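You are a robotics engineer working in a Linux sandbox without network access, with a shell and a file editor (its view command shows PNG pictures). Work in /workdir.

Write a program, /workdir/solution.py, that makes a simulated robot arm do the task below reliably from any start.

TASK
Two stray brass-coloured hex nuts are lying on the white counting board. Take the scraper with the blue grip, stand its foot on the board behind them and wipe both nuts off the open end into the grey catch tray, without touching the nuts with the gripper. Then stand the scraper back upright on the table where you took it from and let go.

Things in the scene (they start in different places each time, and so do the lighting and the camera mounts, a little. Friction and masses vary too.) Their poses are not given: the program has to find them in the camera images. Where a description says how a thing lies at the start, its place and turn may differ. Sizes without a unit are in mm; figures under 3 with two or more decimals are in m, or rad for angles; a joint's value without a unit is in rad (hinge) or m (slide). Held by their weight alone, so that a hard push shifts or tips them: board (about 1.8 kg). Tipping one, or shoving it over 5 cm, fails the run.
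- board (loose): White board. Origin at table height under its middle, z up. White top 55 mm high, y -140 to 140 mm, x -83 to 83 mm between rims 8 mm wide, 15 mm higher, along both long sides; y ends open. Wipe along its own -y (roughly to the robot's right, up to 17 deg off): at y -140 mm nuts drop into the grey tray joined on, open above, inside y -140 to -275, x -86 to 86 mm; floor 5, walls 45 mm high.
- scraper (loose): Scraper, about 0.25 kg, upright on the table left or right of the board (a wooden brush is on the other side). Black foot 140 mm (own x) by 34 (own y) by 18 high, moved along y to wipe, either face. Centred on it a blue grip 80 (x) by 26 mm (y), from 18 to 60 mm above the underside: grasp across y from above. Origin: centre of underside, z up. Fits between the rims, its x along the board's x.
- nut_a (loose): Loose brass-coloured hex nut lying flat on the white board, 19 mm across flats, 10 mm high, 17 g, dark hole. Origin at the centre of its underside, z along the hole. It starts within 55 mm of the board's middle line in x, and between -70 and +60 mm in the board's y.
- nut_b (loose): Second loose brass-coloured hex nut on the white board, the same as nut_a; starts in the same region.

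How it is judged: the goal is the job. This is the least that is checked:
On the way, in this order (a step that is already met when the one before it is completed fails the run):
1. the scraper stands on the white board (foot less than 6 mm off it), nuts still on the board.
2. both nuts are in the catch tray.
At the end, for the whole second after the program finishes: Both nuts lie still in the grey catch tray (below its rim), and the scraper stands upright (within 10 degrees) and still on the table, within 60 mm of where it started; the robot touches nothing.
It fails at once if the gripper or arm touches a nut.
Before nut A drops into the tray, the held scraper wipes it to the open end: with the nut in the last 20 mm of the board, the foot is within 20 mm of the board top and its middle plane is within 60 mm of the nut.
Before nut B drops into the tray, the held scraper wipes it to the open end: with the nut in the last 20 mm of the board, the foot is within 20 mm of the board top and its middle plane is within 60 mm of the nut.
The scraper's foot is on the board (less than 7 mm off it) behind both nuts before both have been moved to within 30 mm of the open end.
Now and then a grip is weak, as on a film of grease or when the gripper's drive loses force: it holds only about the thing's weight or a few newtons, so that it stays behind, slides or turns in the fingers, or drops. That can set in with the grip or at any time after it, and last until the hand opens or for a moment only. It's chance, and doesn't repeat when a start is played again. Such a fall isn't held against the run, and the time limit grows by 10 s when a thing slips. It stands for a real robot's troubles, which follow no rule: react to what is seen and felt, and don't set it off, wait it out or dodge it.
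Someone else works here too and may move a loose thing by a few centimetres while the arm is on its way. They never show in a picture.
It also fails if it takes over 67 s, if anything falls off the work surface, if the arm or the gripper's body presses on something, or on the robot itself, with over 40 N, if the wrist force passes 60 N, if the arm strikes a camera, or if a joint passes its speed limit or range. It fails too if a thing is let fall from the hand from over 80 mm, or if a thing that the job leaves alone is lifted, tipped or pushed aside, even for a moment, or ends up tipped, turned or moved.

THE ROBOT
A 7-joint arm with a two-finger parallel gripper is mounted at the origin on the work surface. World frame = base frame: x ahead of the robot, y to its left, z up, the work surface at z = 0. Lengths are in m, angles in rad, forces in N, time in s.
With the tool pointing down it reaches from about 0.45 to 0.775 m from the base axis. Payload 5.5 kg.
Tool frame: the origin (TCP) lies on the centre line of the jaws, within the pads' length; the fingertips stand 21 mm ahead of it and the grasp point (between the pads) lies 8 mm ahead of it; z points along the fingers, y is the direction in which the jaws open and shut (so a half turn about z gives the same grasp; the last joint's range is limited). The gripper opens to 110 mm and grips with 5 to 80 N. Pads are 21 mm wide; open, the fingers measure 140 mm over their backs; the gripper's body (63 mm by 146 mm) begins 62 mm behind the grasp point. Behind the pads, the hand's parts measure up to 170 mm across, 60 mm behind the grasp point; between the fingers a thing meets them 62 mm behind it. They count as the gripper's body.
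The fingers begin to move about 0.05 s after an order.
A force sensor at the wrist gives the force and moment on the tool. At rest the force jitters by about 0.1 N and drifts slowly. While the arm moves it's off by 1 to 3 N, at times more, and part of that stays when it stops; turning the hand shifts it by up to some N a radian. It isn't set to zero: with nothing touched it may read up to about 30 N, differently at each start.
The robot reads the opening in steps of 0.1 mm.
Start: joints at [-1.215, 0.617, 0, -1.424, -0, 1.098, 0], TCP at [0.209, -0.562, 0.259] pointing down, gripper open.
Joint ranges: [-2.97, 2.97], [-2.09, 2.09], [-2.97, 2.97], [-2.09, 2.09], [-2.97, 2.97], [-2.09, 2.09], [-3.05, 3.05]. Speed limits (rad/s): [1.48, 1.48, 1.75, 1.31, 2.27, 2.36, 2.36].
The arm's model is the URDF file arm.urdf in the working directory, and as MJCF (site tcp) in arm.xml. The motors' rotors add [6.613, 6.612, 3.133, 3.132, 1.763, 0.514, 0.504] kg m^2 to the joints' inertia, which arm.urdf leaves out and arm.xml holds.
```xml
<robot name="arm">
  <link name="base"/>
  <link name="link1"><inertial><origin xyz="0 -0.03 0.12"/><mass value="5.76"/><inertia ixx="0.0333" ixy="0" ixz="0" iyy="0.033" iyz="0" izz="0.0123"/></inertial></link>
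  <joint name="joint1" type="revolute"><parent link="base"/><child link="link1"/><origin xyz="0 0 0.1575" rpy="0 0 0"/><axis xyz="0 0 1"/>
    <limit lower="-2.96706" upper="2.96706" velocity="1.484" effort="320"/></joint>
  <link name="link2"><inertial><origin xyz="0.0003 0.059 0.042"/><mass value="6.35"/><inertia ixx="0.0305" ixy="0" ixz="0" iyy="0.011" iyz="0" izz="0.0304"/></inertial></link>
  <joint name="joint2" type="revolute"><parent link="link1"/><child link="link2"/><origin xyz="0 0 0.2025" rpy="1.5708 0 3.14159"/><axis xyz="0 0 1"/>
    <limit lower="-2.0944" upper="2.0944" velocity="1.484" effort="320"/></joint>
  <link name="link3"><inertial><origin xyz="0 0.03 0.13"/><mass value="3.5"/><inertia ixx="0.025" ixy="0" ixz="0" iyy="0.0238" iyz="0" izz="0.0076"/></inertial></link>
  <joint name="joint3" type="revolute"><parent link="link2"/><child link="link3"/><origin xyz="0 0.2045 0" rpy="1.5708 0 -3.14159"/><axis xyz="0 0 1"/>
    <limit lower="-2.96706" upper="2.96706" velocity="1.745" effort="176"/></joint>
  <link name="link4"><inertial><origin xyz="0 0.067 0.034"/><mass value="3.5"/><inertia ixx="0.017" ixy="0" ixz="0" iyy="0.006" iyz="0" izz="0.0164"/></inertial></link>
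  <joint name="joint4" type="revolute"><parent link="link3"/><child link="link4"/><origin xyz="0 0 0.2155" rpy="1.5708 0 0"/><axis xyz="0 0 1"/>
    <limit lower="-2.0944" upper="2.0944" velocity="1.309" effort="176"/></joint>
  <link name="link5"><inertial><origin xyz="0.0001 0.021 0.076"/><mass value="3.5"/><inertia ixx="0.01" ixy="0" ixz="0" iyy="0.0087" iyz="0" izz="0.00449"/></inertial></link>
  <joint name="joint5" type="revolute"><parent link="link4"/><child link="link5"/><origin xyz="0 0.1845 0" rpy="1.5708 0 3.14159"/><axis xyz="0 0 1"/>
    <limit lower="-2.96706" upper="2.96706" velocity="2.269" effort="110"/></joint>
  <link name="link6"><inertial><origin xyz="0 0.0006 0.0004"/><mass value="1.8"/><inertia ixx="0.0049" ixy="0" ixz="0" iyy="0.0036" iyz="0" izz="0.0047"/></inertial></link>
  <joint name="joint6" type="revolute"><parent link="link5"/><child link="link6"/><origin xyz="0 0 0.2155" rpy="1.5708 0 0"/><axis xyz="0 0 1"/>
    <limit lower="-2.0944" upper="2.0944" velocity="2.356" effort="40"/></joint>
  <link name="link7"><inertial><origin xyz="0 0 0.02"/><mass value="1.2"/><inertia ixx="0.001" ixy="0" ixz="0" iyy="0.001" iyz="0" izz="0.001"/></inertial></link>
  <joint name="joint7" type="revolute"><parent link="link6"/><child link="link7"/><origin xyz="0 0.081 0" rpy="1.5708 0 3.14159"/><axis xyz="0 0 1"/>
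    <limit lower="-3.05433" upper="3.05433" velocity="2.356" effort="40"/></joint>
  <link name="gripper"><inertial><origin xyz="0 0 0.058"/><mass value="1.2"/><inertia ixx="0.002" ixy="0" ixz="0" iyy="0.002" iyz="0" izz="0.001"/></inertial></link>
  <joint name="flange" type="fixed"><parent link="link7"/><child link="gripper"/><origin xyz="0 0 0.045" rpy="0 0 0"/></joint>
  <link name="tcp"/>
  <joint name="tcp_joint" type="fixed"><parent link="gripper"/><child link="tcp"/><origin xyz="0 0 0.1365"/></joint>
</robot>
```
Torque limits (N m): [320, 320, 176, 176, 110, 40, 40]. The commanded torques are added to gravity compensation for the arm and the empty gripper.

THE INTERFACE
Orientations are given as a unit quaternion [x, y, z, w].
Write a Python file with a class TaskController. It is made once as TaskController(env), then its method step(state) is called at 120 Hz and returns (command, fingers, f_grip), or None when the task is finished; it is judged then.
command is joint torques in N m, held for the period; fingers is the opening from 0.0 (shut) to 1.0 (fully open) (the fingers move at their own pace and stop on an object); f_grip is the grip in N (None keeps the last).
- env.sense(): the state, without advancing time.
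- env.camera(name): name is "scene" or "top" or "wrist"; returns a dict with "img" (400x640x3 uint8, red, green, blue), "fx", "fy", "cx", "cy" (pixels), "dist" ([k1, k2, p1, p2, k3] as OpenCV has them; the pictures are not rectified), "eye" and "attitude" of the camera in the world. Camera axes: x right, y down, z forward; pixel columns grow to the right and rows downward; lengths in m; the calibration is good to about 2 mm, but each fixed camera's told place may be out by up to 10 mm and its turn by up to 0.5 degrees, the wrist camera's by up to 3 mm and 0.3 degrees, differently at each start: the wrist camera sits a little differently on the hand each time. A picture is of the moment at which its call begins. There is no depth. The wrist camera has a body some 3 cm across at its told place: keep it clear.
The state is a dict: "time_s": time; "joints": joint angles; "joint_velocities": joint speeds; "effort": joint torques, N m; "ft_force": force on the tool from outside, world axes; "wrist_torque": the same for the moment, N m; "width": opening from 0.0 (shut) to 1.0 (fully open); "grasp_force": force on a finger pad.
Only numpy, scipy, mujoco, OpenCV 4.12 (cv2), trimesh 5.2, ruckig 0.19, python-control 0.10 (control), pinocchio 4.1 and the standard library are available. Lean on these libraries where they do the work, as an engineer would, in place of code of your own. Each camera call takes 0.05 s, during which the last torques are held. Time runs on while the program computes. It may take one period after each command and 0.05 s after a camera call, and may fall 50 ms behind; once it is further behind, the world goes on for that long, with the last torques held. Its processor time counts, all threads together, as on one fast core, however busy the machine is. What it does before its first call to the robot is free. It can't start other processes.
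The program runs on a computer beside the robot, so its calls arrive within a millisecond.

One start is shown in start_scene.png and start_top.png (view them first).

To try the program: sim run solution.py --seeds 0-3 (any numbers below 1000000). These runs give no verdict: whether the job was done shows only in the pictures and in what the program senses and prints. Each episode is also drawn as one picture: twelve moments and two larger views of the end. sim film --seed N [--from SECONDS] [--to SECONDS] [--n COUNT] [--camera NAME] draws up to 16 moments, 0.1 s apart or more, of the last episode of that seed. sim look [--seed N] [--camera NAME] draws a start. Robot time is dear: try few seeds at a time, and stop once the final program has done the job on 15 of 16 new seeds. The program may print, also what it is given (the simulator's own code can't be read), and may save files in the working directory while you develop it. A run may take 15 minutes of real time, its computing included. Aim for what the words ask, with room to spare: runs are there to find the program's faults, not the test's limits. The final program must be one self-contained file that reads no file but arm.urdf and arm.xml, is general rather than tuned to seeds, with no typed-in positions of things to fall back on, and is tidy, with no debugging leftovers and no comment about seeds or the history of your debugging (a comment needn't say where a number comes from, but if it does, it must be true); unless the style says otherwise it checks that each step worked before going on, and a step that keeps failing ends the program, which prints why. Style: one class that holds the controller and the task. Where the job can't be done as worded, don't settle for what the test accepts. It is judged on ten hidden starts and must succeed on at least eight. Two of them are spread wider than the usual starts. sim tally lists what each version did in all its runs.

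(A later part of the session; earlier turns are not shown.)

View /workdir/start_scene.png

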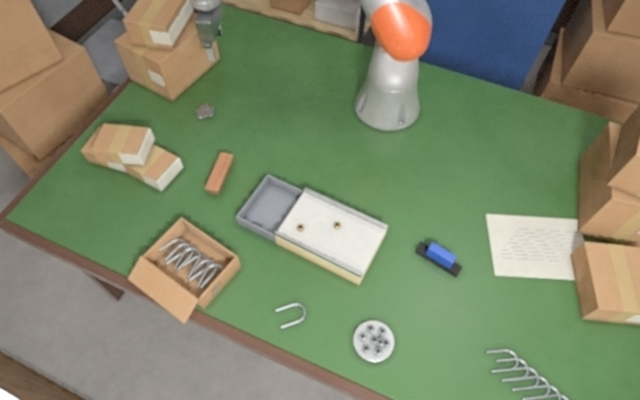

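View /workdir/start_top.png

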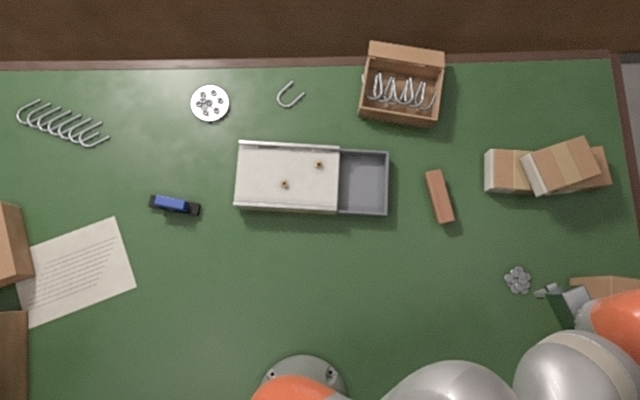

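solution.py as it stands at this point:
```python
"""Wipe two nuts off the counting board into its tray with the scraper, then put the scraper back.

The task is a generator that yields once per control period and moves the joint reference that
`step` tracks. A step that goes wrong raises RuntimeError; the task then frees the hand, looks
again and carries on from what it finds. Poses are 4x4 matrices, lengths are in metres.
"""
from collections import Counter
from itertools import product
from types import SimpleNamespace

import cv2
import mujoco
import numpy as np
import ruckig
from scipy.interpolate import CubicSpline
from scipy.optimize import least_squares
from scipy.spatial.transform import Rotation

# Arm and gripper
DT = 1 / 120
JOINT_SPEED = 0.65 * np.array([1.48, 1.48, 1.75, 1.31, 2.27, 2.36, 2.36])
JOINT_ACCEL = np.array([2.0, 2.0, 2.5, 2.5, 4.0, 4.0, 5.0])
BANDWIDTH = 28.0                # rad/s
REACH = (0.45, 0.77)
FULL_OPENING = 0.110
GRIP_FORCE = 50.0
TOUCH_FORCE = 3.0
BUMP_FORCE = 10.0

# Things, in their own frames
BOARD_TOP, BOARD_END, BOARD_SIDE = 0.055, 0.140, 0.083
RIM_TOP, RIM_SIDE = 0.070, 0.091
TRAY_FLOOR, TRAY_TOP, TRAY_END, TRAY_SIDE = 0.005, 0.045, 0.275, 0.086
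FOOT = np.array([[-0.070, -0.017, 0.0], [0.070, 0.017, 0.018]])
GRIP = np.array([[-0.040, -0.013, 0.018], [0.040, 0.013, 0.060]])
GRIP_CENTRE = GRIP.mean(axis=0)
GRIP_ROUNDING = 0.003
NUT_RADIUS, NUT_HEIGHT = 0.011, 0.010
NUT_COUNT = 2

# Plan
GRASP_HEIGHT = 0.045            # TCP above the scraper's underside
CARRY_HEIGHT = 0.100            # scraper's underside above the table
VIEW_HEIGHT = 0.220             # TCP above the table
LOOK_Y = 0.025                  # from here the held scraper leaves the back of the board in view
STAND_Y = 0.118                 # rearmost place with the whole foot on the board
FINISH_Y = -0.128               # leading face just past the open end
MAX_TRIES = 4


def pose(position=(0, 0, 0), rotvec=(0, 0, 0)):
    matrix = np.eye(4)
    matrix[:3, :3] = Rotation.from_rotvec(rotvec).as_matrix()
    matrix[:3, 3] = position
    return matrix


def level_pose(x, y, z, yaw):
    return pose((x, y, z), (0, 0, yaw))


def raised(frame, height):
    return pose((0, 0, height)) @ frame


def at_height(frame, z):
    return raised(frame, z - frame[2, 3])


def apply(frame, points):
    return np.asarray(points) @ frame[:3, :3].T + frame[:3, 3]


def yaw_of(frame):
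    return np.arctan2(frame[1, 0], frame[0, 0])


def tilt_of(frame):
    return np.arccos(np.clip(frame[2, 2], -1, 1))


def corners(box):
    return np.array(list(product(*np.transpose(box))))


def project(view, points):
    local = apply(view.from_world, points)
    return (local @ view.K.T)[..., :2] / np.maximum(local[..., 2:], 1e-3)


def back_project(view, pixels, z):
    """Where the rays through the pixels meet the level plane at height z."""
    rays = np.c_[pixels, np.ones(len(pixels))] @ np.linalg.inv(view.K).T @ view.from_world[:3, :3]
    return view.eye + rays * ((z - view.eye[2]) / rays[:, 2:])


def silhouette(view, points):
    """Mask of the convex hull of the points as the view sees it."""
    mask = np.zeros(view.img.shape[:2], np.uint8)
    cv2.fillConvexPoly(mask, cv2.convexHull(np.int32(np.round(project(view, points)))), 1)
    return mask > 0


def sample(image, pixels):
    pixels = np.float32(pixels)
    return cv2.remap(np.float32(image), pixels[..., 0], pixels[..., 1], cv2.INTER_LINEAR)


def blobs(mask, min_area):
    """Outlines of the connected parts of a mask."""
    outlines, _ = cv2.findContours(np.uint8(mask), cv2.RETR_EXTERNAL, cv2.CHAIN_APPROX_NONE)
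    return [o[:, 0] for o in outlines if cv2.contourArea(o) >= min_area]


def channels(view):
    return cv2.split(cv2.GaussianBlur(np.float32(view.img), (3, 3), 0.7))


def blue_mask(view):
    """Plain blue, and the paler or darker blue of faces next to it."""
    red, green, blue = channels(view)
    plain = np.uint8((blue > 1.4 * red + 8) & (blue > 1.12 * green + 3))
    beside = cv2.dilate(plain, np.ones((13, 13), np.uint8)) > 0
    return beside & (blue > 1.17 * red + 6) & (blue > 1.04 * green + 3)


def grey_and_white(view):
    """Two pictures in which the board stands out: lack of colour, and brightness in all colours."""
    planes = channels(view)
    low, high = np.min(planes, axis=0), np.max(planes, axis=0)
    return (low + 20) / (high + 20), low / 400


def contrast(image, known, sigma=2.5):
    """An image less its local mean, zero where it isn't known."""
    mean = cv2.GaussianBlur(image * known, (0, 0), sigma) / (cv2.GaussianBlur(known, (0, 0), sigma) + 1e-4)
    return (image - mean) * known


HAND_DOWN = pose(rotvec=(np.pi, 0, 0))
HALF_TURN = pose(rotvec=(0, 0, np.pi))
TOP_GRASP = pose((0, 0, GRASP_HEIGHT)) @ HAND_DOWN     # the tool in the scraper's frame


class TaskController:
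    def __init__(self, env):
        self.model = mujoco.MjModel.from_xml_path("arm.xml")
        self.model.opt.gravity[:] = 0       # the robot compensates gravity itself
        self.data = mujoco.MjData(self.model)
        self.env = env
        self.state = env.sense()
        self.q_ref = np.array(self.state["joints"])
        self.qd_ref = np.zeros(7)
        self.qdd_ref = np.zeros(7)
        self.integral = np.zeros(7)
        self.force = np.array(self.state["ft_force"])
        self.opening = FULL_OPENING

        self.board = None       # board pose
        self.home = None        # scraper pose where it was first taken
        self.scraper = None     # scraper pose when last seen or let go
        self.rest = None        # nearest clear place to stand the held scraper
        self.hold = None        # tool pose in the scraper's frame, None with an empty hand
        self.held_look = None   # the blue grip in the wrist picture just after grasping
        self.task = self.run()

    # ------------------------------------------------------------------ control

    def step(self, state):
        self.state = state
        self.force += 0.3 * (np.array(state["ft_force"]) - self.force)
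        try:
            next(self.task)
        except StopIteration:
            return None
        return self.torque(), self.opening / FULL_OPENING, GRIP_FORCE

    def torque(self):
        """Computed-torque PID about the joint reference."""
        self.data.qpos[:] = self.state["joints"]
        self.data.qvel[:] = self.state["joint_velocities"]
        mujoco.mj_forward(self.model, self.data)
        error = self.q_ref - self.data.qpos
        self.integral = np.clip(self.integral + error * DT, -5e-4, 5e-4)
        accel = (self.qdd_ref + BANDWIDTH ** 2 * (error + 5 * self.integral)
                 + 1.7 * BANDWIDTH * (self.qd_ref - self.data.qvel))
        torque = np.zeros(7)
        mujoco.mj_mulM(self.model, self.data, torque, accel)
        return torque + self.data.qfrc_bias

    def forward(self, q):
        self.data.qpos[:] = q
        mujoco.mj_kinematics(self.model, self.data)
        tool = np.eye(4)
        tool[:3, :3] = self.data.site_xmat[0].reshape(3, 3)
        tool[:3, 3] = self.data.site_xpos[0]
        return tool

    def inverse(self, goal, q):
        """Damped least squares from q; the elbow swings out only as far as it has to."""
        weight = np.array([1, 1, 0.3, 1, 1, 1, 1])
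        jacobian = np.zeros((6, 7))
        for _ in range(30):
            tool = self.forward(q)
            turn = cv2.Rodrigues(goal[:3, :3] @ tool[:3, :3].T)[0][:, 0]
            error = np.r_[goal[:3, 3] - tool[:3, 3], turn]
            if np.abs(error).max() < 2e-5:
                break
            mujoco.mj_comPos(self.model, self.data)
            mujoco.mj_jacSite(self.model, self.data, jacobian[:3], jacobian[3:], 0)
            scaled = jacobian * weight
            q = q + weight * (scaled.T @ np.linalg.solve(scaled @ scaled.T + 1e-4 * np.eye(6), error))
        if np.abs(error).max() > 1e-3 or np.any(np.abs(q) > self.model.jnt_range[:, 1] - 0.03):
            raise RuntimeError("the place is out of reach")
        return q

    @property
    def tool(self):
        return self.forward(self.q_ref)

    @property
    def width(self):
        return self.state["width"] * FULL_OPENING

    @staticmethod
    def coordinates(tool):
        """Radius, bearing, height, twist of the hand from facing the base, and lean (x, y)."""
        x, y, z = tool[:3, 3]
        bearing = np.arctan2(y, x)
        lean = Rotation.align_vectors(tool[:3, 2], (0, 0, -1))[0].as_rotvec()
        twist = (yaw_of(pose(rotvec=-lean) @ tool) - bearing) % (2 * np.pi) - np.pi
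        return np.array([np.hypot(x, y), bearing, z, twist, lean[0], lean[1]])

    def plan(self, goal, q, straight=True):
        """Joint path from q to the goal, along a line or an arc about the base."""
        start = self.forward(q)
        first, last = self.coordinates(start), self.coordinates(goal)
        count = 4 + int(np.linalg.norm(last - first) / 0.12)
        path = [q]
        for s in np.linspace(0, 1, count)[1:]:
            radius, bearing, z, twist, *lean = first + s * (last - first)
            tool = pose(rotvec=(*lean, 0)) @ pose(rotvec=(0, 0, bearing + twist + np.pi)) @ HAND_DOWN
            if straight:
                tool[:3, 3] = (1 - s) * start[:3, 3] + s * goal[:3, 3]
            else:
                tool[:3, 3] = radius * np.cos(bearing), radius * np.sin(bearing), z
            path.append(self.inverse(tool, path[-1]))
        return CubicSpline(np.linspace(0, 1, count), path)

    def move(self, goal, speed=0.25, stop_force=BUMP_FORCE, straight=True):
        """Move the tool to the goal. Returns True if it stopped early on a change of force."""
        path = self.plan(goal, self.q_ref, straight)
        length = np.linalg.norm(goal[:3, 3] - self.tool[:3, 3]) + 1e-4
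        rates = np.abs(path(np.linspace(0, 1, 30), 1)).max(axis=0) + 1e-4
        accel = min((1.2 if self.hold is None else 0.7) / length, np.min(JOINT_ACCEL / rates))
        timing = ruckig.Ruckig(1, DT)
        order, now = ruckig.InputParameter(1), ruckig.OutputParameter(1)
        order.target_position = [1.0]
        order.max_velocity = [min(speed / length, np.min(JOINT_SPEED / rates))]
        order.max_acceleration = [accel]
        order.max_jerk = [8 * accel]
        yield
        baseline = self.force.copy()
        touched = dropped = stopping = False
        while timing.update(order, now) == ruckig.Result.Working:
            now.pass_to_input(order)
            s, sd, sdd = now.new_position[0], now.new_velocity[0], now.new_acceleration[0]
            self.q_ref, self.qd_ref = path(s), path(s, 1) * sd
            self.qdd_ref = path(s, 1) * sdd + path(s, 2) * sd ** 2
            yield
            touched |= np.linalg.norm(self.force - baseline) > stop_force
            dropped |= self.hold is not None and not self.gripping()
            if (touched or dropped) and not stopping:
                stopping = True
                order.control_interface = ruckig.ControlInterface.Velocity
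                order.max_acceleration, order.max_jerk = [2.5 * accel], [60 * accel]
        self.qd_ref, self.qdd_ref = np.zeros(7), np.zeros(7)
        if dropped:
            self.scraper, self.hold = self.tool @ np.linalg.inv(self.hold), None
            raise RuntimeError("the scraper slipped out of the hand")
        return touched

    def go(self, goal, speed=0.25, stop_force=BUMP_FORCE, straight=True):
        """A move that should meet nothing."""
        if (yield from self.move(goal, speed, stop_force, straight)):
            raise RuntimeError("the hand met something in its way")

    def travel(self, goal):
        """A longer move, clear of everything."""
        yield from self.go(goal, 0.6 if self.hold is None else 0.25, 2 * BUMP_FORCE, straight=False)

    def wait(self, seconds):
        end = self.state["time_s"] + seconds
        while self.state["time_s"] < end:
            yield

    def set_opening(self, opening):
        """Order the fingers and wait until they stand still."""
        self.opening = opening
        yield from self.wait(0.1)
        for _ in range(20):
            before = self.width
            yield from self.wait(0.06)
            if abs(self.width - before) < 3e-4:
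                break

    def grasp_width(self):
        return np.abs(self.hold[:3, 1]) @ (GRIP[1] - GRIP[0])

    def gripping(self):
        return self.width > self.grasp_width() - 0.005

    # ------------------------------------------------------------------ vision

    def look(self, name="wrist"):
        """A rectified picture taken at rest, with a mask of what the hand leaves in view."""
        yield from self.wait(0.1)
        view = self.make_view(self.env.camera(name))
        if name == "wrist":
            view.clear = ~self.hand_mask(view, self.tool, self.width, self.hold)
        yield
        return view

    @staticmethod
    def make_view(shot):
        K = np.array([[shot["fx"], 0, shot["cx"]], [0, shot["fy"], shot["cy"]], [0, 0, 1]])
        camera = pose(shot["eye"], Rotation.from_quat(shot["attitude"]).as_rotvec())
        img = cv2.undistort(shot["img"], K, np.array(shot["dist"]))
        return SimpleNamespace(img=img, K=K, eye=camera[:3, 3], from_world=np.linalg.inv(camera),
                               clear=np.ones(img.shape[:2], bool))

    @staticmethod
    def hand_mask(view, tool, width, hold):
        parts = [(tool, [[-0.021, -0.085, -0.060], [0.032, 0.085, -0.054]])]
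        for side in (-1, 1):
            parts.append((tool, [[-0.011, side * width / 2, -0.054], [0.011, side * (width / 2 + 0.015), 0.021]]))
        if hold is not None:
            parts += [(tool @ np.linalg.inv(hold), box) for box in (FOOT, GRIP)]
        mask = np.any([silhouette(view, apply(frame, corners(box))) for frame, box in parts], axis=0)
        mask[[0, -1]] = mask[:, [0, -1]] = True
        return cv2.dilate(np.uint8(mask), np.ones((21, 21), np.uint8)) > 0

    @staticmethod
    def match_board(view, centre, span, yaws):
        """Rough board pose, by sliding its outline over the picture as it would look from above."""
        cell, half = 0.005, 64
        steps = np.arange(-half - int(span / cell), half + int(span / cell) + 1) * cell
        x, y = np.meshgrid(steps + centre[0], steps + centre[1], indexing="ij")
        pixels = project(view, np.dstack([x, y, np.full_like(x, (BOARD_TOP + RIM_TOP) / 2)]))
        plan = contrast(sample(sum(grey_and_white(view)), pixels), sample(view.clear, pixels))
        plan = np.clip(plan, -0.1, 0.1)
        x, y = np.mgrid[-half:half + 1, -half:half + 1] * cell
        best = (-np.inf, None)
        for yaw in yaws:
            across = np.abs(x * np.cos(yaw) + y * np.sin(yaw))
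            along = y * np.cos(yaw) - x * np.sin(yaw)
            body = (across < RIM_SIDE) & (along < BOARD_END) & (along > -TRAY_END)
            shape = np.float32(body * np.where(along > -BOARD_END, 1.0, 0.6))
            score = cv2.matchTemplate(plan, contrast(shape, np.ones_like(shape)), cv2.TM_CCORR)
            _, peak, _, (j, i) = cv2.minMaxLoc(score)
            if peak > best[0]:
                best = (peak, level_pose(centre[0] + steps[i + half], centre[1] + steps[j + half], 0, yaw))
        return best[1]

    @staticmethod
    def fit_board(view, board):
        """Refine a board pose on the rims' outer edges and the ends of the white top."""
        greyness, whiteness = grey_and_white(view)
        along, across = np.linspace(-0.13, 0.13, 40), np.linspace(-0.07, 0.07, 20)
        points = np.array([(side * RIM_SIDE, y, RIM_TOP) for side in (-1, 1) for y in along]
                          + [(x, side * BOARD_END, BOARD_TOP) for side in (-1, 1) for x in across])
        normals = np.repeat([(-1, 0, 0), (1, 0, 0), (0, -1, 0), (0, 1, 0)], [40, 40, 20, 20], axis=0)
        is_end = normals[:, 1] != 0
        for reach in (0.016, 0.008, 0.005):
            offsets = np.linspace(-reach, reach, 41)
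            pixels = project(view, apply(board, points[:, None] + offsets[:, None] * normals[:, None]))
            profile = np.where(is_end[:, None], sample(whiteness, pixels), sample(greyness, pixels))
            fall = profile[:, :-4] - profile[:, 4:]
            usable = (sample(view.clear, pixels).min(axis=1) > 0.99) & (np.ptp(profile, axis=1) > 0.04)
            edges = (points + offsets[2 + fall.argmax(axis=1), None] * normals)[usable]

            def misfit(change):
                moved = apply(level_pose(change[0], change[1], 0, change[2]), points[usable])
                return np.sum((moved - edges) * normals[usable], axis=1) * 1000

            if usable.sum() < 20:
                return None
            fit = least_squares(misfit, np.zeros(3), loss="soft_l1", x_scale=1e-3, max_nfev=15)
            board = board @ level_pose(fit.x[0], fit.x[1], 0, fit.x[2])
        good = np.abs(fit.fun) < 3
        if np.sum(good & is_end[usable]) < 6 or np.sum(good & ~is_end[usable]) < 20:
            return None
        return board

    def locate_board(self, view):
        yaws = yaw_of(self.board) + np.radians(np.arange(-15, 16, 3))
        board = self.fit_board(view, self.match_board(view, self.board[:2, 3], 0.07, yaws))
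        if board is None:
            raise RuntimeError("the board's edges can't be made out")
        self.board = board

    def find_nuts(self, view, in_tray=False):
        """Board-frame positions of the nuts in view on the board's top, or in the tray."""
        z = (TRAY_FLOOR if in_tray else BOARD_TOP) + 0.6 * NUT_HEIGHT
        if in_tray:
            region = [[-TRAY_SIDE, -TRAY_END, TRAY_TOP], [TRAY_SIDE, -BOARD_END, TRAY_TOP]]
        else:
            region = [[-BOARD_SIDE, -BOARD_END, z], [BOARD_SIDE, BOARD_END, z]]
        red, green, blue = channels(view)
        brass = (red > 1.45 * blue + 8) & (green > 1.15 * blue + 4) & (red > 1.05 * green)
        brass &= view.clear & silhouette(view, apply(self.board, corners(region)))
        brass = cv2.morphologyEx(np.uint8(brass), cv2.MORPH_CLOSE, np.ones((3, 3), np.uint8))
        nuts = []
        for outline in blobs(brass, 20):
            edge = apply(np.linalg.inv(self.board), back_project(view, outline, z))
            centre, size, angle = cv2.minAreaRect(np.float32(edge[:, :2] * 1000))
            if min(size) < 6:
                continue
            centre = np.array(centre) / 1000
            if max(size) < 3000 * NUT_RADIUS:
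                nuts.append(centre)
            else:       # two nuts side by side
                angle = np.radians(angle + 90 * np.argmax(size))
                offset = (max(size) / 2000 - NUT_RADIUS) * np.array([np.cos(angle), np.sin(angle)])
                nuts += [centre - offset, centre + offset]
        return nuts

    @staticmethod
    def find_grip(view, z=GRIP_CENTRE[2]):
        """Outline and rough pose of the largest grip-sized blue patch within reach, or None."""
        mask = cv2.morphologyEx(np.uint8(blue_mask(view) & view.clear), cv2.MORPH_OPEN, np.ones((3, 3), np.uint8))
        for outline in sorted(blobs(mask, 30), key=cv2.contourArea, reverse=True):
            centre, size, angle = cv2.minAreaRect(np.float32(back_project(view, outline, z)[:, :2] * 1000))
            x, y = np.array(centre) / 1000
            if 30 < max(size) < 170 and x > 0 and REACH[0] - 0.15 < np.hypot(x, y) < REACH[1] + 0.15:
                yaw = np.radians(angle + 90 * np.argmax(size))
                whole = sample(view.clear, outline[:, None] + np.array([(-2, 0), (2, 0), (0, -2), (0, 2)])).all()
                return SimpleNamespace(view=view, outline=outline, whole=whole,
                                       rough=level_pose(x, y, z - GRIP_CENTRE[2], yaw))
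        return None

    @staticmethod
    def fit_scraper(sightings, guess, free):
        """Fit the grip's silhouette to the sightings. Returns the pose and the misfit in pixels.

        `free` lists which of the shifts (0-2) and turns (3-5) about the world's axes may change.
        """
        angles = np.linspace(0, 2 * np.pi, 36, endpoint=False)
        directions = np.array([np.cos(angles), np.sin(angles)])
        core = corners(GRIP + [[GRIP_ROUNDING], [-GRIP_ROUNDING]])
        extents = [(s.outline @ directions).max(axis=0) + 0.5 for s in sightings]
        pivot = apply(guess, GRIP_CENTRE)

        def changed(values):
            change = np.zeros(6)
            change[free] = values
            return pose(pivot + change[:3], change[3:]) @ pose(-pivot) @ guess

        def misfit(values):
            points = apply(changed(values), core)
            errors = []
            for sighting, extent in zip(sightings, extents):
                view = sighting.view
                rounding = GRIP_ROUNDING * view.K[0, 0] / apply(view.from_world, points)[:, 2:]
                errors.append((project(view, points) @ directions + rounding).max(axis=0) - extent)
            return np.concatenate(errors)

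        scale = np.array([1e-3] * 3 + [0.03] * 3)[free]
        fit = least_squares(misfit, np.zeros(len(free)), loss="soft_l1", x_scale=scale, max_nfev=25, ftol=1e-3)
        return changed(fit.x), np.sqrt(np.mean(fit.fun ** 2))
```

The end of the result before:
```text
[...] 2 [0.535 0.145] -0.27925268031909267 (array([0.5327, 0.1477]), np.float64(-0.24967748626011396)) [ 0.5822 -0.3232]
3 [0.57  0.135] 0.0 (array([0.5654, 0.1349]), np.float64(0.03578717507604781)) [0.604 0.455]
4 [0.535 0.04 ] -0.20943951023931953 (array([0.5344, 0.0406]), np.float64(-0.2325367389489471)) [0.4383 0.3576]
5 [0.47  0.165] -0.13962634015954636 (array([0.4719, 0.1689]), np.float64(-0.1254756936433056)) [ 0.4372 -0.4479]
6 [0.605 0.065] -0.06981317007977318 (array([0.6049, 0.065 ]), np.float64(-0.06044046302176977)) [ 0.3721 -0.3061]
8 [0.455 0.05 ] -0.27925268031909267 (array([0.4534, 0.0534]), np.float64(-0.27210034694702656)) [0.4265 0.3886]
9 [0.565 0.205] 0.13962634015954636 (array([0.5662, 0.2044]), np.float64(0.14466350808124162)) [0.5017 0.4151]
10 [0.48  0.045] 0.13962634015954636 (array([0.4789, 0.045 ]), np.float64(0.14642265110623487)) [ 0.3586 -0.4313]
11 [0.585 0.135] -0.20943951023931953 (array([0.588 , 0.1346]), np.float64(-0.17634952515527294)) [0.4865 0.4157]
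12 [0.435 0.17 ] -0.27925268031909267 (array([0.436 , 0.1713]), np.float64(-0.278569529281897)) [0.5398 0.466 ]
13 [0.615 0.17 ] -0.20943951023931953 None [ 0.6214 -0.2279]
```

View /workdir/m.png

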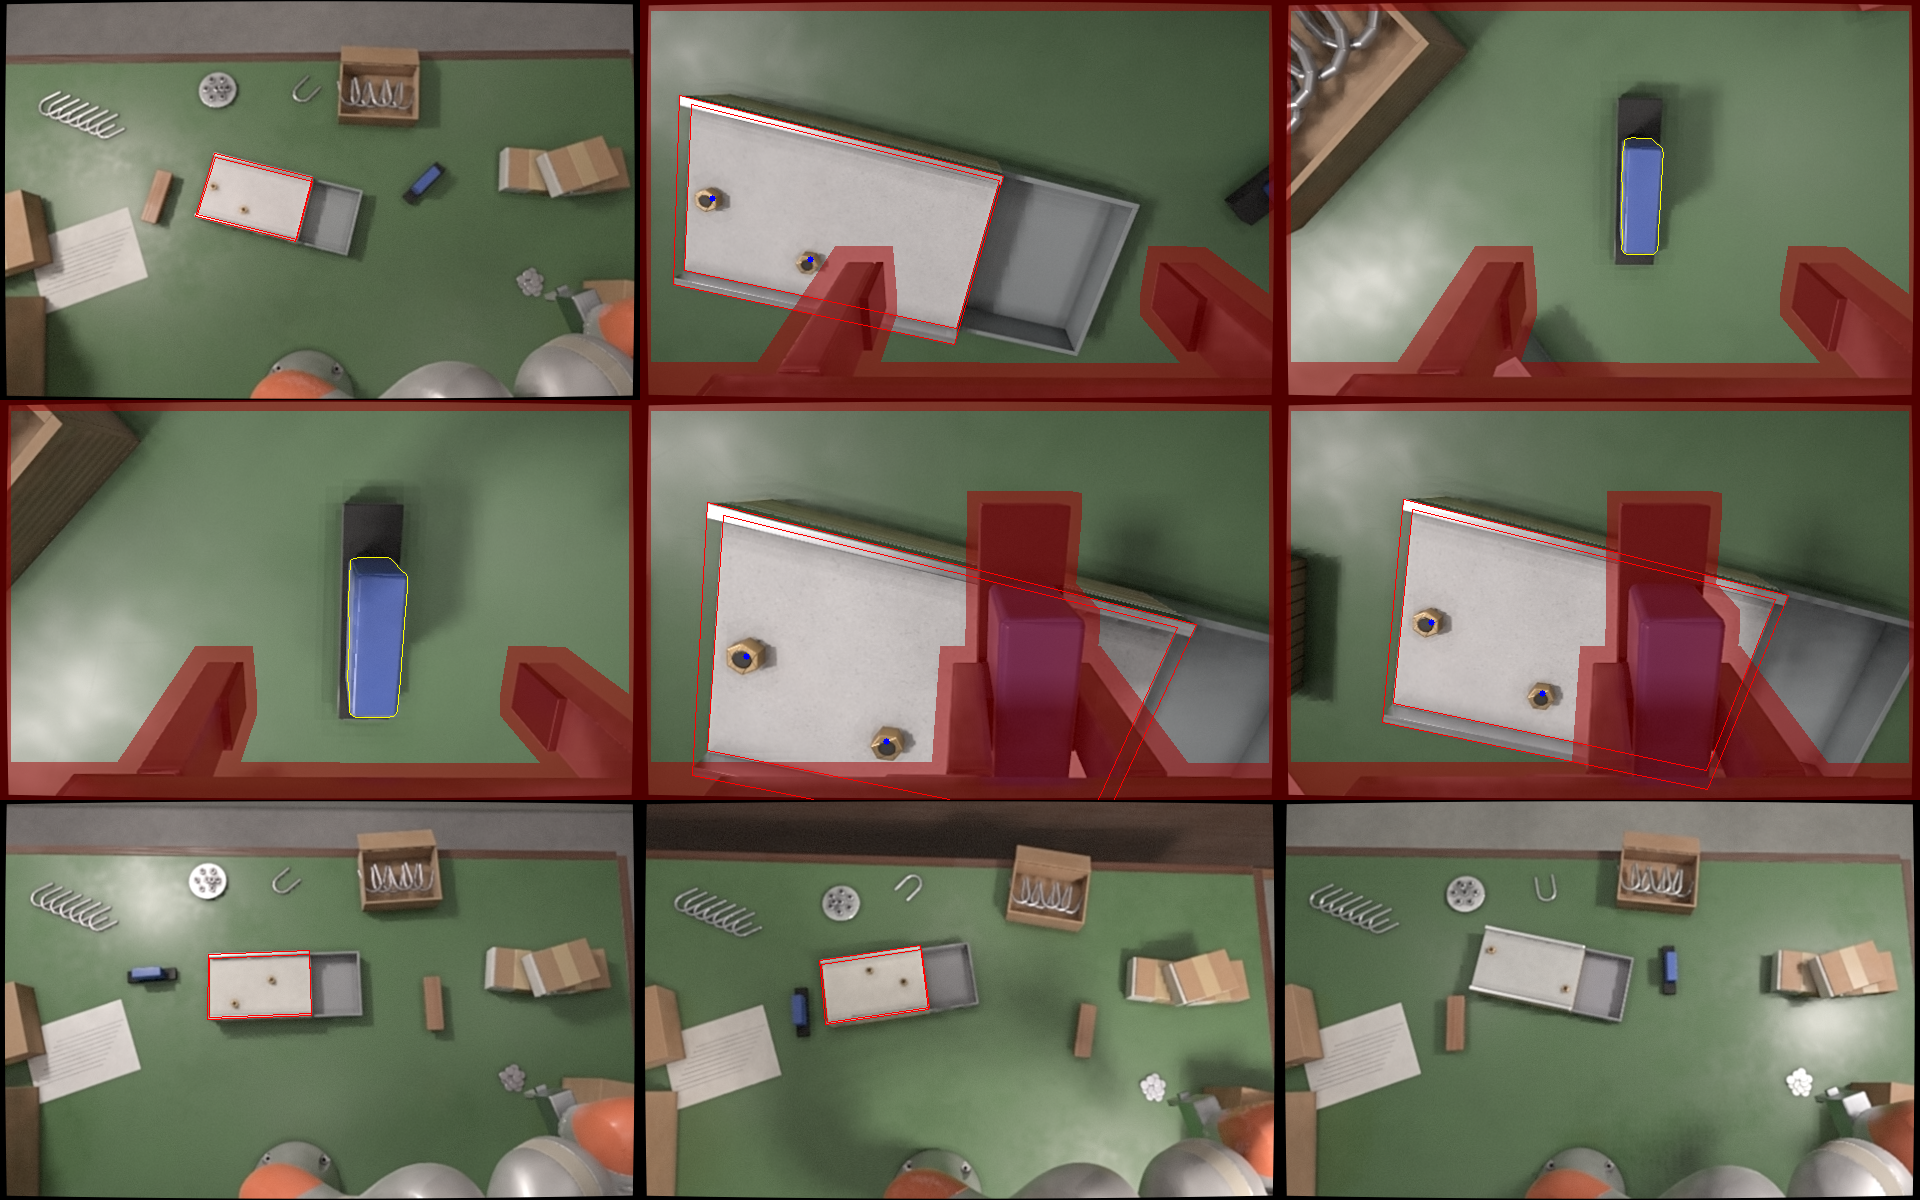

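```bash
cd /workdir; python - <<'E'
s=open('solution.py').read()
s=s.replace("REACH = (0.45, 0.77)","REACH = (0.42, 0.78)")
s=s.replace("""VIEW_HEIGHT = 0.220             # TCP above the table
""","""VIEW_HEIGHT = 0.230             # TCP above the table when looking for the scraper
CLOSE_HEIGHT = 0.120            # TCP above the scraper's underside for the last look
TRAY_VIEW_HEIGHT = 0.300
""")
s=s.replace("MAX_TRIES = 4","CHECK_Y = -0.020                # from here the held scraper leaves the open end in view\nMAX_TRIES = 4")
s=s.replace("(red > 1.45 * blue + 8) & (green > 1.15 * blue + 4) & (red > 1.05 * green)","(red > 1.3 * blue + 6) & (green > 1.12 * blue + 3) & (red > 1.04 * green)")
s=s.replace("if min(size) < 6:","if min(size) < 6 or max(size) > 5500 * NUT_RADIUS:")
s=s.replace("""        self.rest = None ""","""        self.standing = False   # whether it then stood level on the table or the board
        self.rest = None """)
s=s.replace("""        self.task = self.run()
""","""        self.wiped = False
        self.parking = self.tool
        self.task = self.run()
""")
s=s.replace('''        """A move that should meet nothing."""
        if (yield from self.move(goal, speed, stop_force, straight)):
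''','''        """A move that should meet nothing; if it does, it backs off."""
        start = self.tool
        if (yield from self.move(goal, speed, stop_force, straight)):
            back = start[:3, 3] - self.tool[:3, 3]
            yield from self.move(pose(back * min(1, 0.01 / (np.linalg.norm(back) + 1e-6))) @ self.tool, 0.1, np.inf)
''')
s+='''
    def support_height(self, frame):
        """Height of whatever level surface lies under the frame's origin."""
        x, y, _ = apply(np.linalg.inv(self.board), frame[:3, 3])
        if abs(x) > RIM_SIDE or not -TRAY_END < y < BOARD_END:
            return 0.0
        return BOARD_TOP if y > -BOARD_END else TRAY_FLOOR

    def standing_pose(self, sightings, guess, slack=1.0):
        """The scraper's pose if the sightings show it standing level, else None."""
        guess, _ = self.fit_scraper(sightings, guess, [0, 1, 2, 5])
        loose, misfit = self.fit_scraper(sightings, guess, [0, 1, 2, 3, 4, 5])
        z = self.support_height(loose)
        if misfit > 2.5 or tilt_of(loose) > 0.06 * slack or abs(loose[2, 3] - z) > 0.009 * slack:
            return None
        return self.fit_scraper(sightings, level_pose(*loose[:2, 3], z, yaw_of(loose)), [0, 1, 5])[0]

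    def fallen_pose(self, sightings):
        """The scraper's pose however it lies. The dark foot tells which way round the grip is."""
        def about_grip(frame, roll):
            return frame @ pose(GRIP_CENTRE, (roll, 0, 0)) @ pose(-GRIP_CENTRE)

        def foot_brightness(frame):
            points = apply(frame, corners(FOOT))
            return np.mean([np.mean(s.view.img[silhouette(s.view, points)]) for s in sightings])

        start, _ = self.fit_scraper(sightings, sightings[0].rough, [0, 1, 2, 5])
        fits = []
        for roll in np.radians([0, 45, 90, 135]):
            fits.append(self.fit_scraper(sightings, about_grip(start, roll), [0, 1, 2, 3, 4, 5]))
            yield
        frame, misfit = min(fits, key=lambda fit: fit[1])
        if misfit > 3:
            raise RuntimeError("can't make out how the scraper lies")
        return min((f for f in (frame, about_grip(frame, np.pi)) if f[2, 2] > -0.7), key=foot_brightness)

    def held_mask(self, view):
        return blue_mask(view) & silhouette(view, apply(self.tool @ np.linalg.inv(self.hold), corners(GRIP * 1.3)))

    def check_hold(self, view):
        """The scraper must be gripped firmly and sit in the picture where it sat when it was taken."""
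        if not self.gripping() or self.state["grasp_force"] < 0.5 * GRIP_FORCE:
            raise RuntimeError("the grip is weak")
        if overlap(self.held_mask(view), self.held_look) < 0.9:
            raise RuntimeError("the scraper moved in the fingers")

    # ------------------------------------------------------------------ task

    def run(self):
        setbacks = Counter()
        recovering = False
        while True:
            try:
                if recovering:
                    yield from self.recover()
                yield from self.do_job()
                print("Done: both nuts are in the tray and the scraper is back in its place.")
                return
            except RuntimeError as error:
                recovering = True
                setbacks[str(error)] += 1
                if setbacks[str(error)] >= MAX_TRIES:
                    print(f"Giving up after {MAX_TRIES} tries: {error}.")
                    yield from self.wait(0.3)
                    return
                print(f"{self.state['time_s']:.1f} s: {error}; trying again.")

    def do_job(self):
        """Carry the job through from whatever state it is in, starting with an empty hand."""
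        if self.board is None:
            view = yield from self.look("top")
            self.board = self.match_board(view, (np.mean(REACH), 0), 0.3, np.radians(np.arange(-40, 41, 4)))
        yield from self.locate_scraper()
        if not self.standing:
            yield from self.set_upright()
        if not (self.wiped and self.is_back()):
            yield from self.take_scraper()
            if not self.wiped:
                yield from self.wipe_board()
            yield from self.put_back()
        yield from self.check_tray()

    def recover(self):
        """Stand a held scraper on the nearest clear place, so that it can be taken afresh."""
        if self.hold is not None and self.gripping():
            yield from self.feel_down(self.rest)
        else:
            if self.hold is not None:
                self.scraper, self.hold = self.tool @ np.linalg.inv(self.hold), None
                self.standing = False
            yield from self.set_opening(max(self.width, 0.05))
            yield from self.go(at_height(self.tool, max(self.tool[2, 3], VIEW_HEIGHT)))

    def facing(self, frame):
        """The scraper's frame or its half-turned twin, whichever the hand turns to more easily."""
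        now = self.coordinates(self.tool)[3]

        def effort(option):
            twist = self.coordinates(option @ TOP_GRASP)[3]
            return abs(twist - now) + 10 * (abs(twist) > 2.0)

        return min((frame, frame @ HALF_TURN), key=effort)

    def viewpoint(self, frame, z, offset=(0, 0)):
        """The hand pointing down over a frame, shifted along its own x and y, and kept within reach."""
        tool = self.facing(level_pose(*frame[:2, 3], z, yaw_of(frame))) @ HAND_DOWN @ pose((*offset, 0))
        radius = np.hypot(*tool[:2, 3])
        tool[:2, 3] *= np.clip(radius, *REACH) / radius
        return tool

    def search_scraper(self):
        for name in ("top", "scene"):
            sighting = self.find_grip((yield from self.look(name)))
            if sighting is not None:
                return sighting.rough
        self.scraper = None
        yield from self.travel(self.parking)
        raise RuntimeError("the scraper is nowhere to be seen")

    def locate_scraper(self):
        """Find the scraper with the wrist camera, first from high up and, if it stands, from close by."""
        self.opening = FULL_OPENING
        for _ in range(6):
            if self.scraper is None:
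                self.scraper = yield from self.search_scraper()
            close = self.standing
            yield from self.travel(self.viewpoint(self.scraper, self.scraper[2, 3] + CLOSE_HEIGHT) if close
                                   else self.viewpoint(self.scraper, VIEW_HEIGHT, (0.015, 0)))
            sighting = self.find_grip((yield from self.look()), self.support_height(self.scraper) + GRIP_CENTRE[2])
            self.standing = False
            if sighting is None or not sighting.whole:
                if not close:
                    self.scraper = sighting and sighting.rough
                continue
            found = self.standing_pose([sighting], sighting.rough, 1 if close else 2)
            if found is None:
                self.scraper = sighting.rough
                yield from self.study_scraper()
                if not self.standing:
                    return
                found, close = self.scraper, True
            self.scraper, self.standing = self.facing(found), True
            if close:
                return
        raise RuntimeError("can't get a clear view of the scraper")

    def study_scraper(self):
        """Look at a scraper that doesn't seem to stand level from several sides."""
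        sightings = []
        for offset in ((0.03, 0.0), (0.04, 0.07), (0.04, -0.10)):
            yield from self.travel(self.viewpoint(self.scraper, VIEW_HEIGHT, offset))
            sighting = self.find_grip((yield from self.look()), self.scraper[2, 3] + GRIP_CENTRE[2])
            if sighting is not None and sighting.whole:
                sightings.append(sighting)
        if len(sightings) < 2:
            raise RuntimeError("can't get a clear view of the scraper")
        found = self.standing_pose(sightings, sightings[0].rough)
        self.standing = found is not None
        self.scraper = found if self.standing else (yield from self.fallen_pose(sightings))

    def grasp(self, hold, clearance):
        """Close the fingers on the grip, with the tool at `hold` in the scraper's frame."""
        goal = self.scraper @ hold
        grip_width = np.abs(hold[:3, 1]) @ (GRIP[1] - GRIP[0])
        self.opening = grip_width + 2 * clearance
        yield from self.travel(goal @ pose((0, 0, GRASP_HEIGHT - CLOSE_HEIGHT + 0.02)))
        yield from self.set_opening(self.opening)
        yield from self.go(goal, 0.05)
        view = yield from self.look()
        expected = silhouette(view, apply(self.scraper, corners(GRIP)))
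        if overlap(blue_mask(view) & view.clear, expected & view.clear) < 0.7:
            self.standing = False
            raise RuntimeError("the grip isn't between the fingers")
        yield from self.set_opening(0.0)
        if abs(self.width - grip_width) > 0.004:
            self.standing = False
            yield from self.set_opening(grip_width + 2 * clearance)
            raise RuntimeError("the fingers didn't close on the grip")
        self.hold, self.held_width = hold, grip_width
        self.held_look = self.held_mask((yield from self.look()))

    def lift(self):
        """Raise the scraper a little, see that it came along, then raise it clear of the rims."""
        yield from self.go(raised(self.tool, 0.012), 0.08, 2 * BUMP_FORCE)
        self.check_hold((yield from self.look()))
        lowest = apply(self.tool @ np.linalg.inv(self.hold), corners(FOOT))[:, 2].min()
        yield from self.go(raised(self.tool, max(CARRY_HEIGHT - lowest, 0.005)), 0.2)
        self.check_hold((yield from self.look()))

    def take_scraper(self):
        yield from self.grasp(TOP_GRASP, 0.014)
        if self.home is None:
            self.home = self.scraper
        self.rest = self.scraper
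        yield from self.lift()

    def set_upright(self):
        """Pick up a scraper that lies tilted or on its side, and stand it in its place."""
        if self.home is None:
            raise RuntimeError("the scraper doesn't stand upright on the table")
        if tilt_of(self.scraper) < np.pi / 4:
            self.scraper = self.facing(self.scraper)
            holds, clearance = [TOP_GRASP], 0.014
        else:
            # Taken by the grip's ends with the hand leaning 45 degrees, it stands after a quarter turn.
            up = np.sign(self.scraper[2, 1])
            hold = pose((0, 0.008 * up, 0.044), (-up * np.pi / 4, 0, 0)) @ pose((0, 0, 0.008), (0, 0, np.pi / 2))
            holds, clearance = [hold @ HAND_DOWN, hold @ HALF_TURN @ HAND_DOWN], 0.010
            yield from self.check_nuts_clear()
        hold, place = self.choose_hold(holds)
        yield from self.travel(at_height(self.scraper @ hold @ pose((0, 0, -0.055)), VIEW_HEIGHT - 0.03))
        yield from self.grasp(hold, clearance)
        self.rest = place
        yield from self.lift()
        yield from self.feel_down(place)
        yield from self.locate_scraper()
        if not self.standing:
            raise RuntimeError("the scraper didn't stay upright")

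    def choose_hold(self, holds):
        """A hold and a way round at home that the arm can reach, the hand leaning away from the board."""
        options = []
        for hold, place in product(holds, (self.home, self.home @ HALF_TURN)):
            stops = [raised(self.scraper, 0.1), self.scraper, raised(self.scraper, 0.1), raised(place, 0.1), place]
            q, effort = self.q_ref, 0.0
            try:
                for stop in stops:
                    end = self.plan(stop @ hold, q, straight=False)(1.0)
                    q, effort = end, effort + np.abs(end - q).max()
            except RuntimeError:
                continue
            hand = place @ hold @ pose((0, 0, -0.15))
            options.append((effort + 10 * (self.support_height(hand) > 0), hold, place))
        if not options:
            raise RuntimeError("the fallen scraper is out of reach")
        return min(options, key=lambda option: option[0])[1:]

    def check_nuts_clear(self):
        """The fingers go low beside a lying scraper, so no nut may be next to its grip's ends."""
        view = yield from self.look()
        for in_tray, z in ((False, BOARD_TOP), (True, TRAY_FLOOR)):
            for nut in self.find_nuts(view, in_tray):
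                x, y, along = apply(np.linalg.inv(self.scraper) @ self.board, (*nut, z + NUT_HEIGHT))
                if abs(x) < 0.080 and abs(y) < 0.020 and 0.015 < along < 0.075:
                    raise RuntimeError("the scraper can't be taken without touching a nut")

    def on_board(self, y, z=BOARD_TOP, x=0.0):
        """A scraper pose across the board."""
        return self.board @ level_pose(x, y, z, np.pi)

    def inspect_board(self, y):
        """With the scraper held above the board, find the board afresh. Returns the picture."""
        for _ in range(3):
            before = self.board
            yield from self.travel(self.on_board(y, CARRY_HEIGHT, -0.008) @ self.hold)
            view = yield from self.look()
            self.locate_board(view)
            if np.linalg.norm(self.board[:2, 3] - before[:2, 3]) < 0.02:
                break
        return view

    def lower_to(self, place):
        """Lower the scraper to just above a place."""
        yield from self.go(raised(place, 0.022) @ self.hold, 0.2)
        yield from self.go(raised(place, 0.002) @ self.hold, 0.03, 2 * TOUCH_FORCE)

    def touch_down(self, place):
        yield from self.wait(0.1)
        if not (yield from self.move(raised(place, -0.003) @ self.hold, 0.008, TOUCH_FORCE)):
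            raise RuntimeError("the foot didn't touch down")

    def wipe_board(self):
        for _ in range(MAX_TRIES):
            view = yield from self.inspect_board(LOOK_Y)
            behind = [nut[1] + NUT_RADIUS + FOOT[1, 1] + 0.007 for nut in self.find_nuts(view)]
            start = max([STAND_Y, *behind])
            self.rest = self.on_board(start) if start < STAND_Y + 0.008 else self.home
            self.check_hold(view)

            yield from self.go(self.on_board(start, CARRY_HEIGHT) @ self.hold)
            yield from self.lower_to(self.on_board(start))
            if start > STAND_Y + 0.008:     # the foot overhangs the back end: bring it over the board first
                start = STAND_Y
                yield from self.go(self.on_board(start, BOARD_TOP + 0.002) @ self.hold, 0.05)
                self.rest = self.on_board(start)
            yield from self.touch_down(self.on_board(start))
            self.check_hold((yield from self.look()))

            z = self.tool[2, 3] - GRASP_HEIGHT + 0.0005
            yield from self.move(self.on_board(start, z) @ self.hold, 0.01, np.inf)
            yield from self.go(self.on_board(FINISH_Y, z) @ self.hold, 0.08)
            self.rest = self.on_board(CHECK_Y)
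            yield from self.go(raised(self.rest, 0.002) @ self.hold, 0.15)
            self.wiped = True
            yield from self.lift()
            if not self.find_nuts((yield from self.inspect_board(CHECK_Y))):
                return
            self.wiped = False
        raise RuntimeError("a nut is still on the board")

    def put_back(self):
        yield from self.travel(raised(self.home, CARRY_HEIGHT) @ self.hold)
        self.rest = self.home
        self.check_hold((yield from self.look()))
        yield from self.lower_to(self.home)
        yield from self.touch_down(self.home)
        yield from self.let_go(self.home)
        yield from self.locate_scraper()
        if not self.is_back():
            raise RuntimeError("the scraper doesn't stand in its place")

    def feel_down(self, place):
        """Stand the scraper on a place by touch, not trusting how it sits in the fingers, and let go."""
        if np.linalg.norm((place @ self.hold)[:2, 3] - self.tool[:2, 3]) > 0.005:
            over = raised(place, CARRY_HEIGHT + 0.015 - place[2, 3]) @ self.hold
            yield from self.go(at_height(self.tool, max(over[2, 3], self.tool[2, 3])), 0.2, 2 * BUMP_FORCE)
            yield from self.travel(over)
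        near = raised(place, 0.045) @ self.hold
        if self.tool[2, 3] > near[2, 3]:
            yield from self.go(near, 0.2)
        yield from self.move(raised(place, -0.010) @ self.hold, 0.025, 1.5 * TOUCH_FORCE)
        yield from self.let_go(place)

    def let_go(self, place):
        """Open a little first, so that the fingers steady the scraper as it settles, then withdraw."""
        self.hold = None
        self.scraper, self.standing = place, True
        yield from self.set_opening(self.held_width + 0.006)
        yield from self.set_opening(self.held_width + 0.020)
        yield from self.go(self.tool @ pose((0, 0, GRASP_HEIGHT - CLOSE_HEIGHT)), 0.2)

    def is_back(self):
        return self.standing and np.linalg.norm(self.scraper[:3, 3] - self.home[:3, 3]) < 0.02

    def check_tray(self):
        yield from self.go(at_height(self.tool, VIEW_HEIGHT - 0.03), 0.4)
        self.standing = False
        for x, y in ((-0.055, -0.17), (-0.09, -0.22)):
            yield from self.travel(self.viewpoint(self.on_board(y, x=x), TRAY_VIEW_HEIGHT))
            view = yield from self.look()
            self.locate_board(view)
            if len(self.find_nuts(view, in_tray=True)) >= NUT_COUNT:
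                return
            if self.find_nuts(view):
                self.wiped = False
                raise RuntimeError("a nut is still on the board")
        raise RuntimeError("the nuts aren't both to be seen in the tray")
'''
s=s.replace('''    def grasp_width(self):
        return np.abs(self.hold[:3, 1]) @ (GRIP[1] - GRIP[0])

''','').replace("self.grasp_width()","self.held_width")
s=s.replace("""        self.held_look = None ""","""        self.held_width = None  # the grip's size between the fingers
        self.held_look = None """)
s=s.replace("""self.scraper, self.hold = self.tool @ np.linalg.inv(self.hold), None
            raise RuntimeError("the scraper slipped""","""raise RuntimeError("the scraper slipped""")
s=s.replace('''def channels(view):''','''def overlap(first, second):
    return np.sum(first & second) / max(np.sum(first | second), 1)


def channels(view):''')
open('solution.py','w').write(s)
E
cat > wrap.txt <<'E'

import pickle as _pk, time as _tm
_Base=TaskController; _ov=overlap
def overlap(a,b):
    r=_ov(a,b); print(f'ov {r:.3f}',end='; '); return r
class TaskController(_Base):
    def __init__(s,env):
        s.log=[];s.views=[];s.name=str(int(_tm.time()*10)); super().__init__(env)
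    def look(s,name='wrist'):
        v=yield from super().look(name); s.views.append((s.state['time_s'],name,v,s.tool,s.hold)); return v
    def locate_board(s,v):
        super().locate_board(v); print(f"\n{s.state['time_s']:.1f} board",s.board[:2,3].round(4),round(yaw_of(s.board),3),'nuts',np.round(s.find_nuts(v),3).tolist(),'tray',np.round(s.find_nuts(v,True),3).tolist(),end='; ')
    def fit_scraper(s,si,g,fr):
        p,e=_Base.fit_scraper(si,g,fr)
        if len(fr)==6: print(f"\n{s.state['time_s']:.1f} scr n{len(si)}",p[:3,3].round(4),f'yaw {yaw_of(p):.3f} tilt {tilt_of(p):.3f} e {e:.2f}',end='; ')
        return p,e
    def touch_down(s,p):
        yield from super().touch_down(p); print(f'touch {(s.tool[2,3]-GRASP_HEIGHT-p[2,3])*1e3:.1f}',end='; ')
    def hook(s,r): return r
    def step(s,st):
        r=super().step(st)
        s.log.append(np.r_[st['time_s'],s.tool[:3,3],st['ft_force'],st['width']*110,st['grasp_force'],(s.tool[:3,3]-s.forward(st['joints'])[:3,3])*1e3])
        if r is None or (st['time_s']>64 and not hasattr(s,'saved')):
            s.saved=1; _pk.dump((s.views,np.array(s.log)),open(f'data/r{s.name}.pkl','wb')); print('log',s.name)
        return r and s.hook(r)
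E
cat > v.py <<'E'
import pickle,glob,cv2,numpy as np,sys
import matplotlib; matplotlib.use('Agg'); import matplotlib.pyplot as plt
f=sorted(glob.glob('data/r*'))[int(sys.argv[1])] if len(sys.argv[1])<4 else f'data/r{sys.argv[1]}.pkl'
V,L=pickle.load(open(f,'rb'));I=[]
for t,n,v,*_ in V:
    i=cv2.resize(v.img[...,::-1],(400,250),interpolation=cv2.INTER_AREA); cv2.putText(i,f'{t:.1f}',(5,20),0,.7,(0,0,255),2); I.append(i)
while len(I)%5:I.append(I[0]*0)
cv2.imwrite('m.png',np.vstack([np.hstack(I[k:k+5]) for k in range(0,len(I),5)]))
f,a=plt.subplots(4,figsize=(16,10));t=L[:,0]
a[0].plot(t,L[:,1:4]);a[1].plot(t,L[:,4:7]-L[0,4:7]);a[2].plot(t,L[:,7:9]);a[3].plot(t,L[:,9:12])
for x in a:x.grid()
plt.tight_layout();plt.savefig('p.png',dpi=90)
E
cat solution.py wrap.txt > dev.py; sim run dev.py --seeds 2-3
```

```text
seed 2: ran (52.36 s)
  peaks (forces smoothed over 0.04 s; joint_speed as a share of its limit): {'wrist_N': 14.76, 'joint_speed': 0.64}
  printed:
    
    1.8 scr n1 [ 0.5719 -0.3206  0.0064] yaw 2.337 tilt 0.071 e 0.27; 
    2.8 scr n1 [ 0.5737 -0.3221  0.0019] yaw 2.344 tilt 0.010 e 0.43; ov 0.935; ov 0.993; ov 0.980; 
    9.3 board [0.5246 0.1454] -0.245 nuts [[0.0, 0.117]] tray []; ov 0.878; 9.3 s: the scraper moved in the fingers; trying again.
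    
    16.5 scr n1 [ 0.5732 -0.3225  0.0025] yaw 2.340 tilt 0.021 e 0.43; ov 0.930; ov 0.993; ov 0.980; 
    23.1 board [0.5245 0.1453] -0.245 nuts [[0.0, 0.117]] tray []; ov 0.883; 23.1 s: the scraper moved in the fingers; trying again.
    
    30.4 scr n1 [ 0.5733 -0.3224  0.0022] yaw 2.341 tilt 0.015 e 0.44; ov 0.929; ov 0.991; ov 0.978; 
    37.0 board [0.5245 0.1453] -0.246 nuts [[0.0, 0.117]] tray []; ov 0.875; 37.0 s: the scraper moved in the fingers; trying again.
    
    44.1 scr n1 [ 0.5733 -0.3224  0.0024] yaw 2.341 tilt 0.017 e 0.44; ov 0.930; ov 0.987; ov 0.975; 
    50.8 board [0.5245 0.1453] -0.246 nuts [[0.0, 0.117]] tray []; ov 0.874; Giving up after 4 tries: the scraper moved in the fingers.
    log 17992178992
seed 3: stopped at 67.00 s: out of time (67.0 s)
  peaks (forces smoothed over 0.04 s; joint_speed as a share of its limit): {'wrist_N': 18.45, 'joint_speed': 0.64}
  printed:
    
    3.0 scr n1 [0.5771 0.4235 0.0082] yaw 1.663 tilt 0.108 e 0.36; 
    3.9 scr n1 [0.5778 0.4282 0.0021] yaw 1.666 tilt 0.025 e 0.38; ov 0.959; ov 0.992; ov 0.982; 9.7 s: the board's edges can't be made out; trying again.
    
    16.1 scr n1 [0.5778 0.4283 0.0023] yaw 1.663 tilt 0.022 e 0.28; ov 0.960; ov 0.992; ov 0.981; 
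    22.0 board [0.544  0.1087] 0.028 nuts [[-0.049, 0.069], [0.018, -0.035]] tray []; ov 0.859; 22.0 s: the scraper moved in the fingers; trying again.
    
    27.3 scr n1 [0.5421 0.2277 0.0603] yaw 0.034 tilt 0.001 e 0.32; ov 0.960; ov 0.983; ov 0.972; 32.0 s: the board's edges can't be made out; trying again.
    
    37.3 scr n1 [0.5421 0.2279 0.0605] yaw 0.034 tilt 0.003 e 0.32; ov 0.962; ov 0.980; ov 0.973; 42.0 s: the board's edges can't be made out; trying again.
    
    47.3 scr n1 [0.5421 0.2284 0.0603] yaw 0.032 tilt 0.003 e 0.33; ov 0.963; ov 0.982; ov 0.973; 
    52.0 board [0.5425 0.1091] 0.007 nuts [[-0.049, 0.07], [0.019, -0.034]] tray []; ov 0.968; touch -0.1; ov 0.991; ov 0.971; ov 0.965; 
    61.2 board [0.5466 0.1083] 0.047 nuts [] tray []; ov 0.858; 63.2 s: the scraper moved in the fingers; trying again.
    log 17992178992
seed 2 drawn, picture: /workdir/pics/film_3_2.png
seed 3 drawn, picture: /workdir/pics/film_3_3.png
2 run
```

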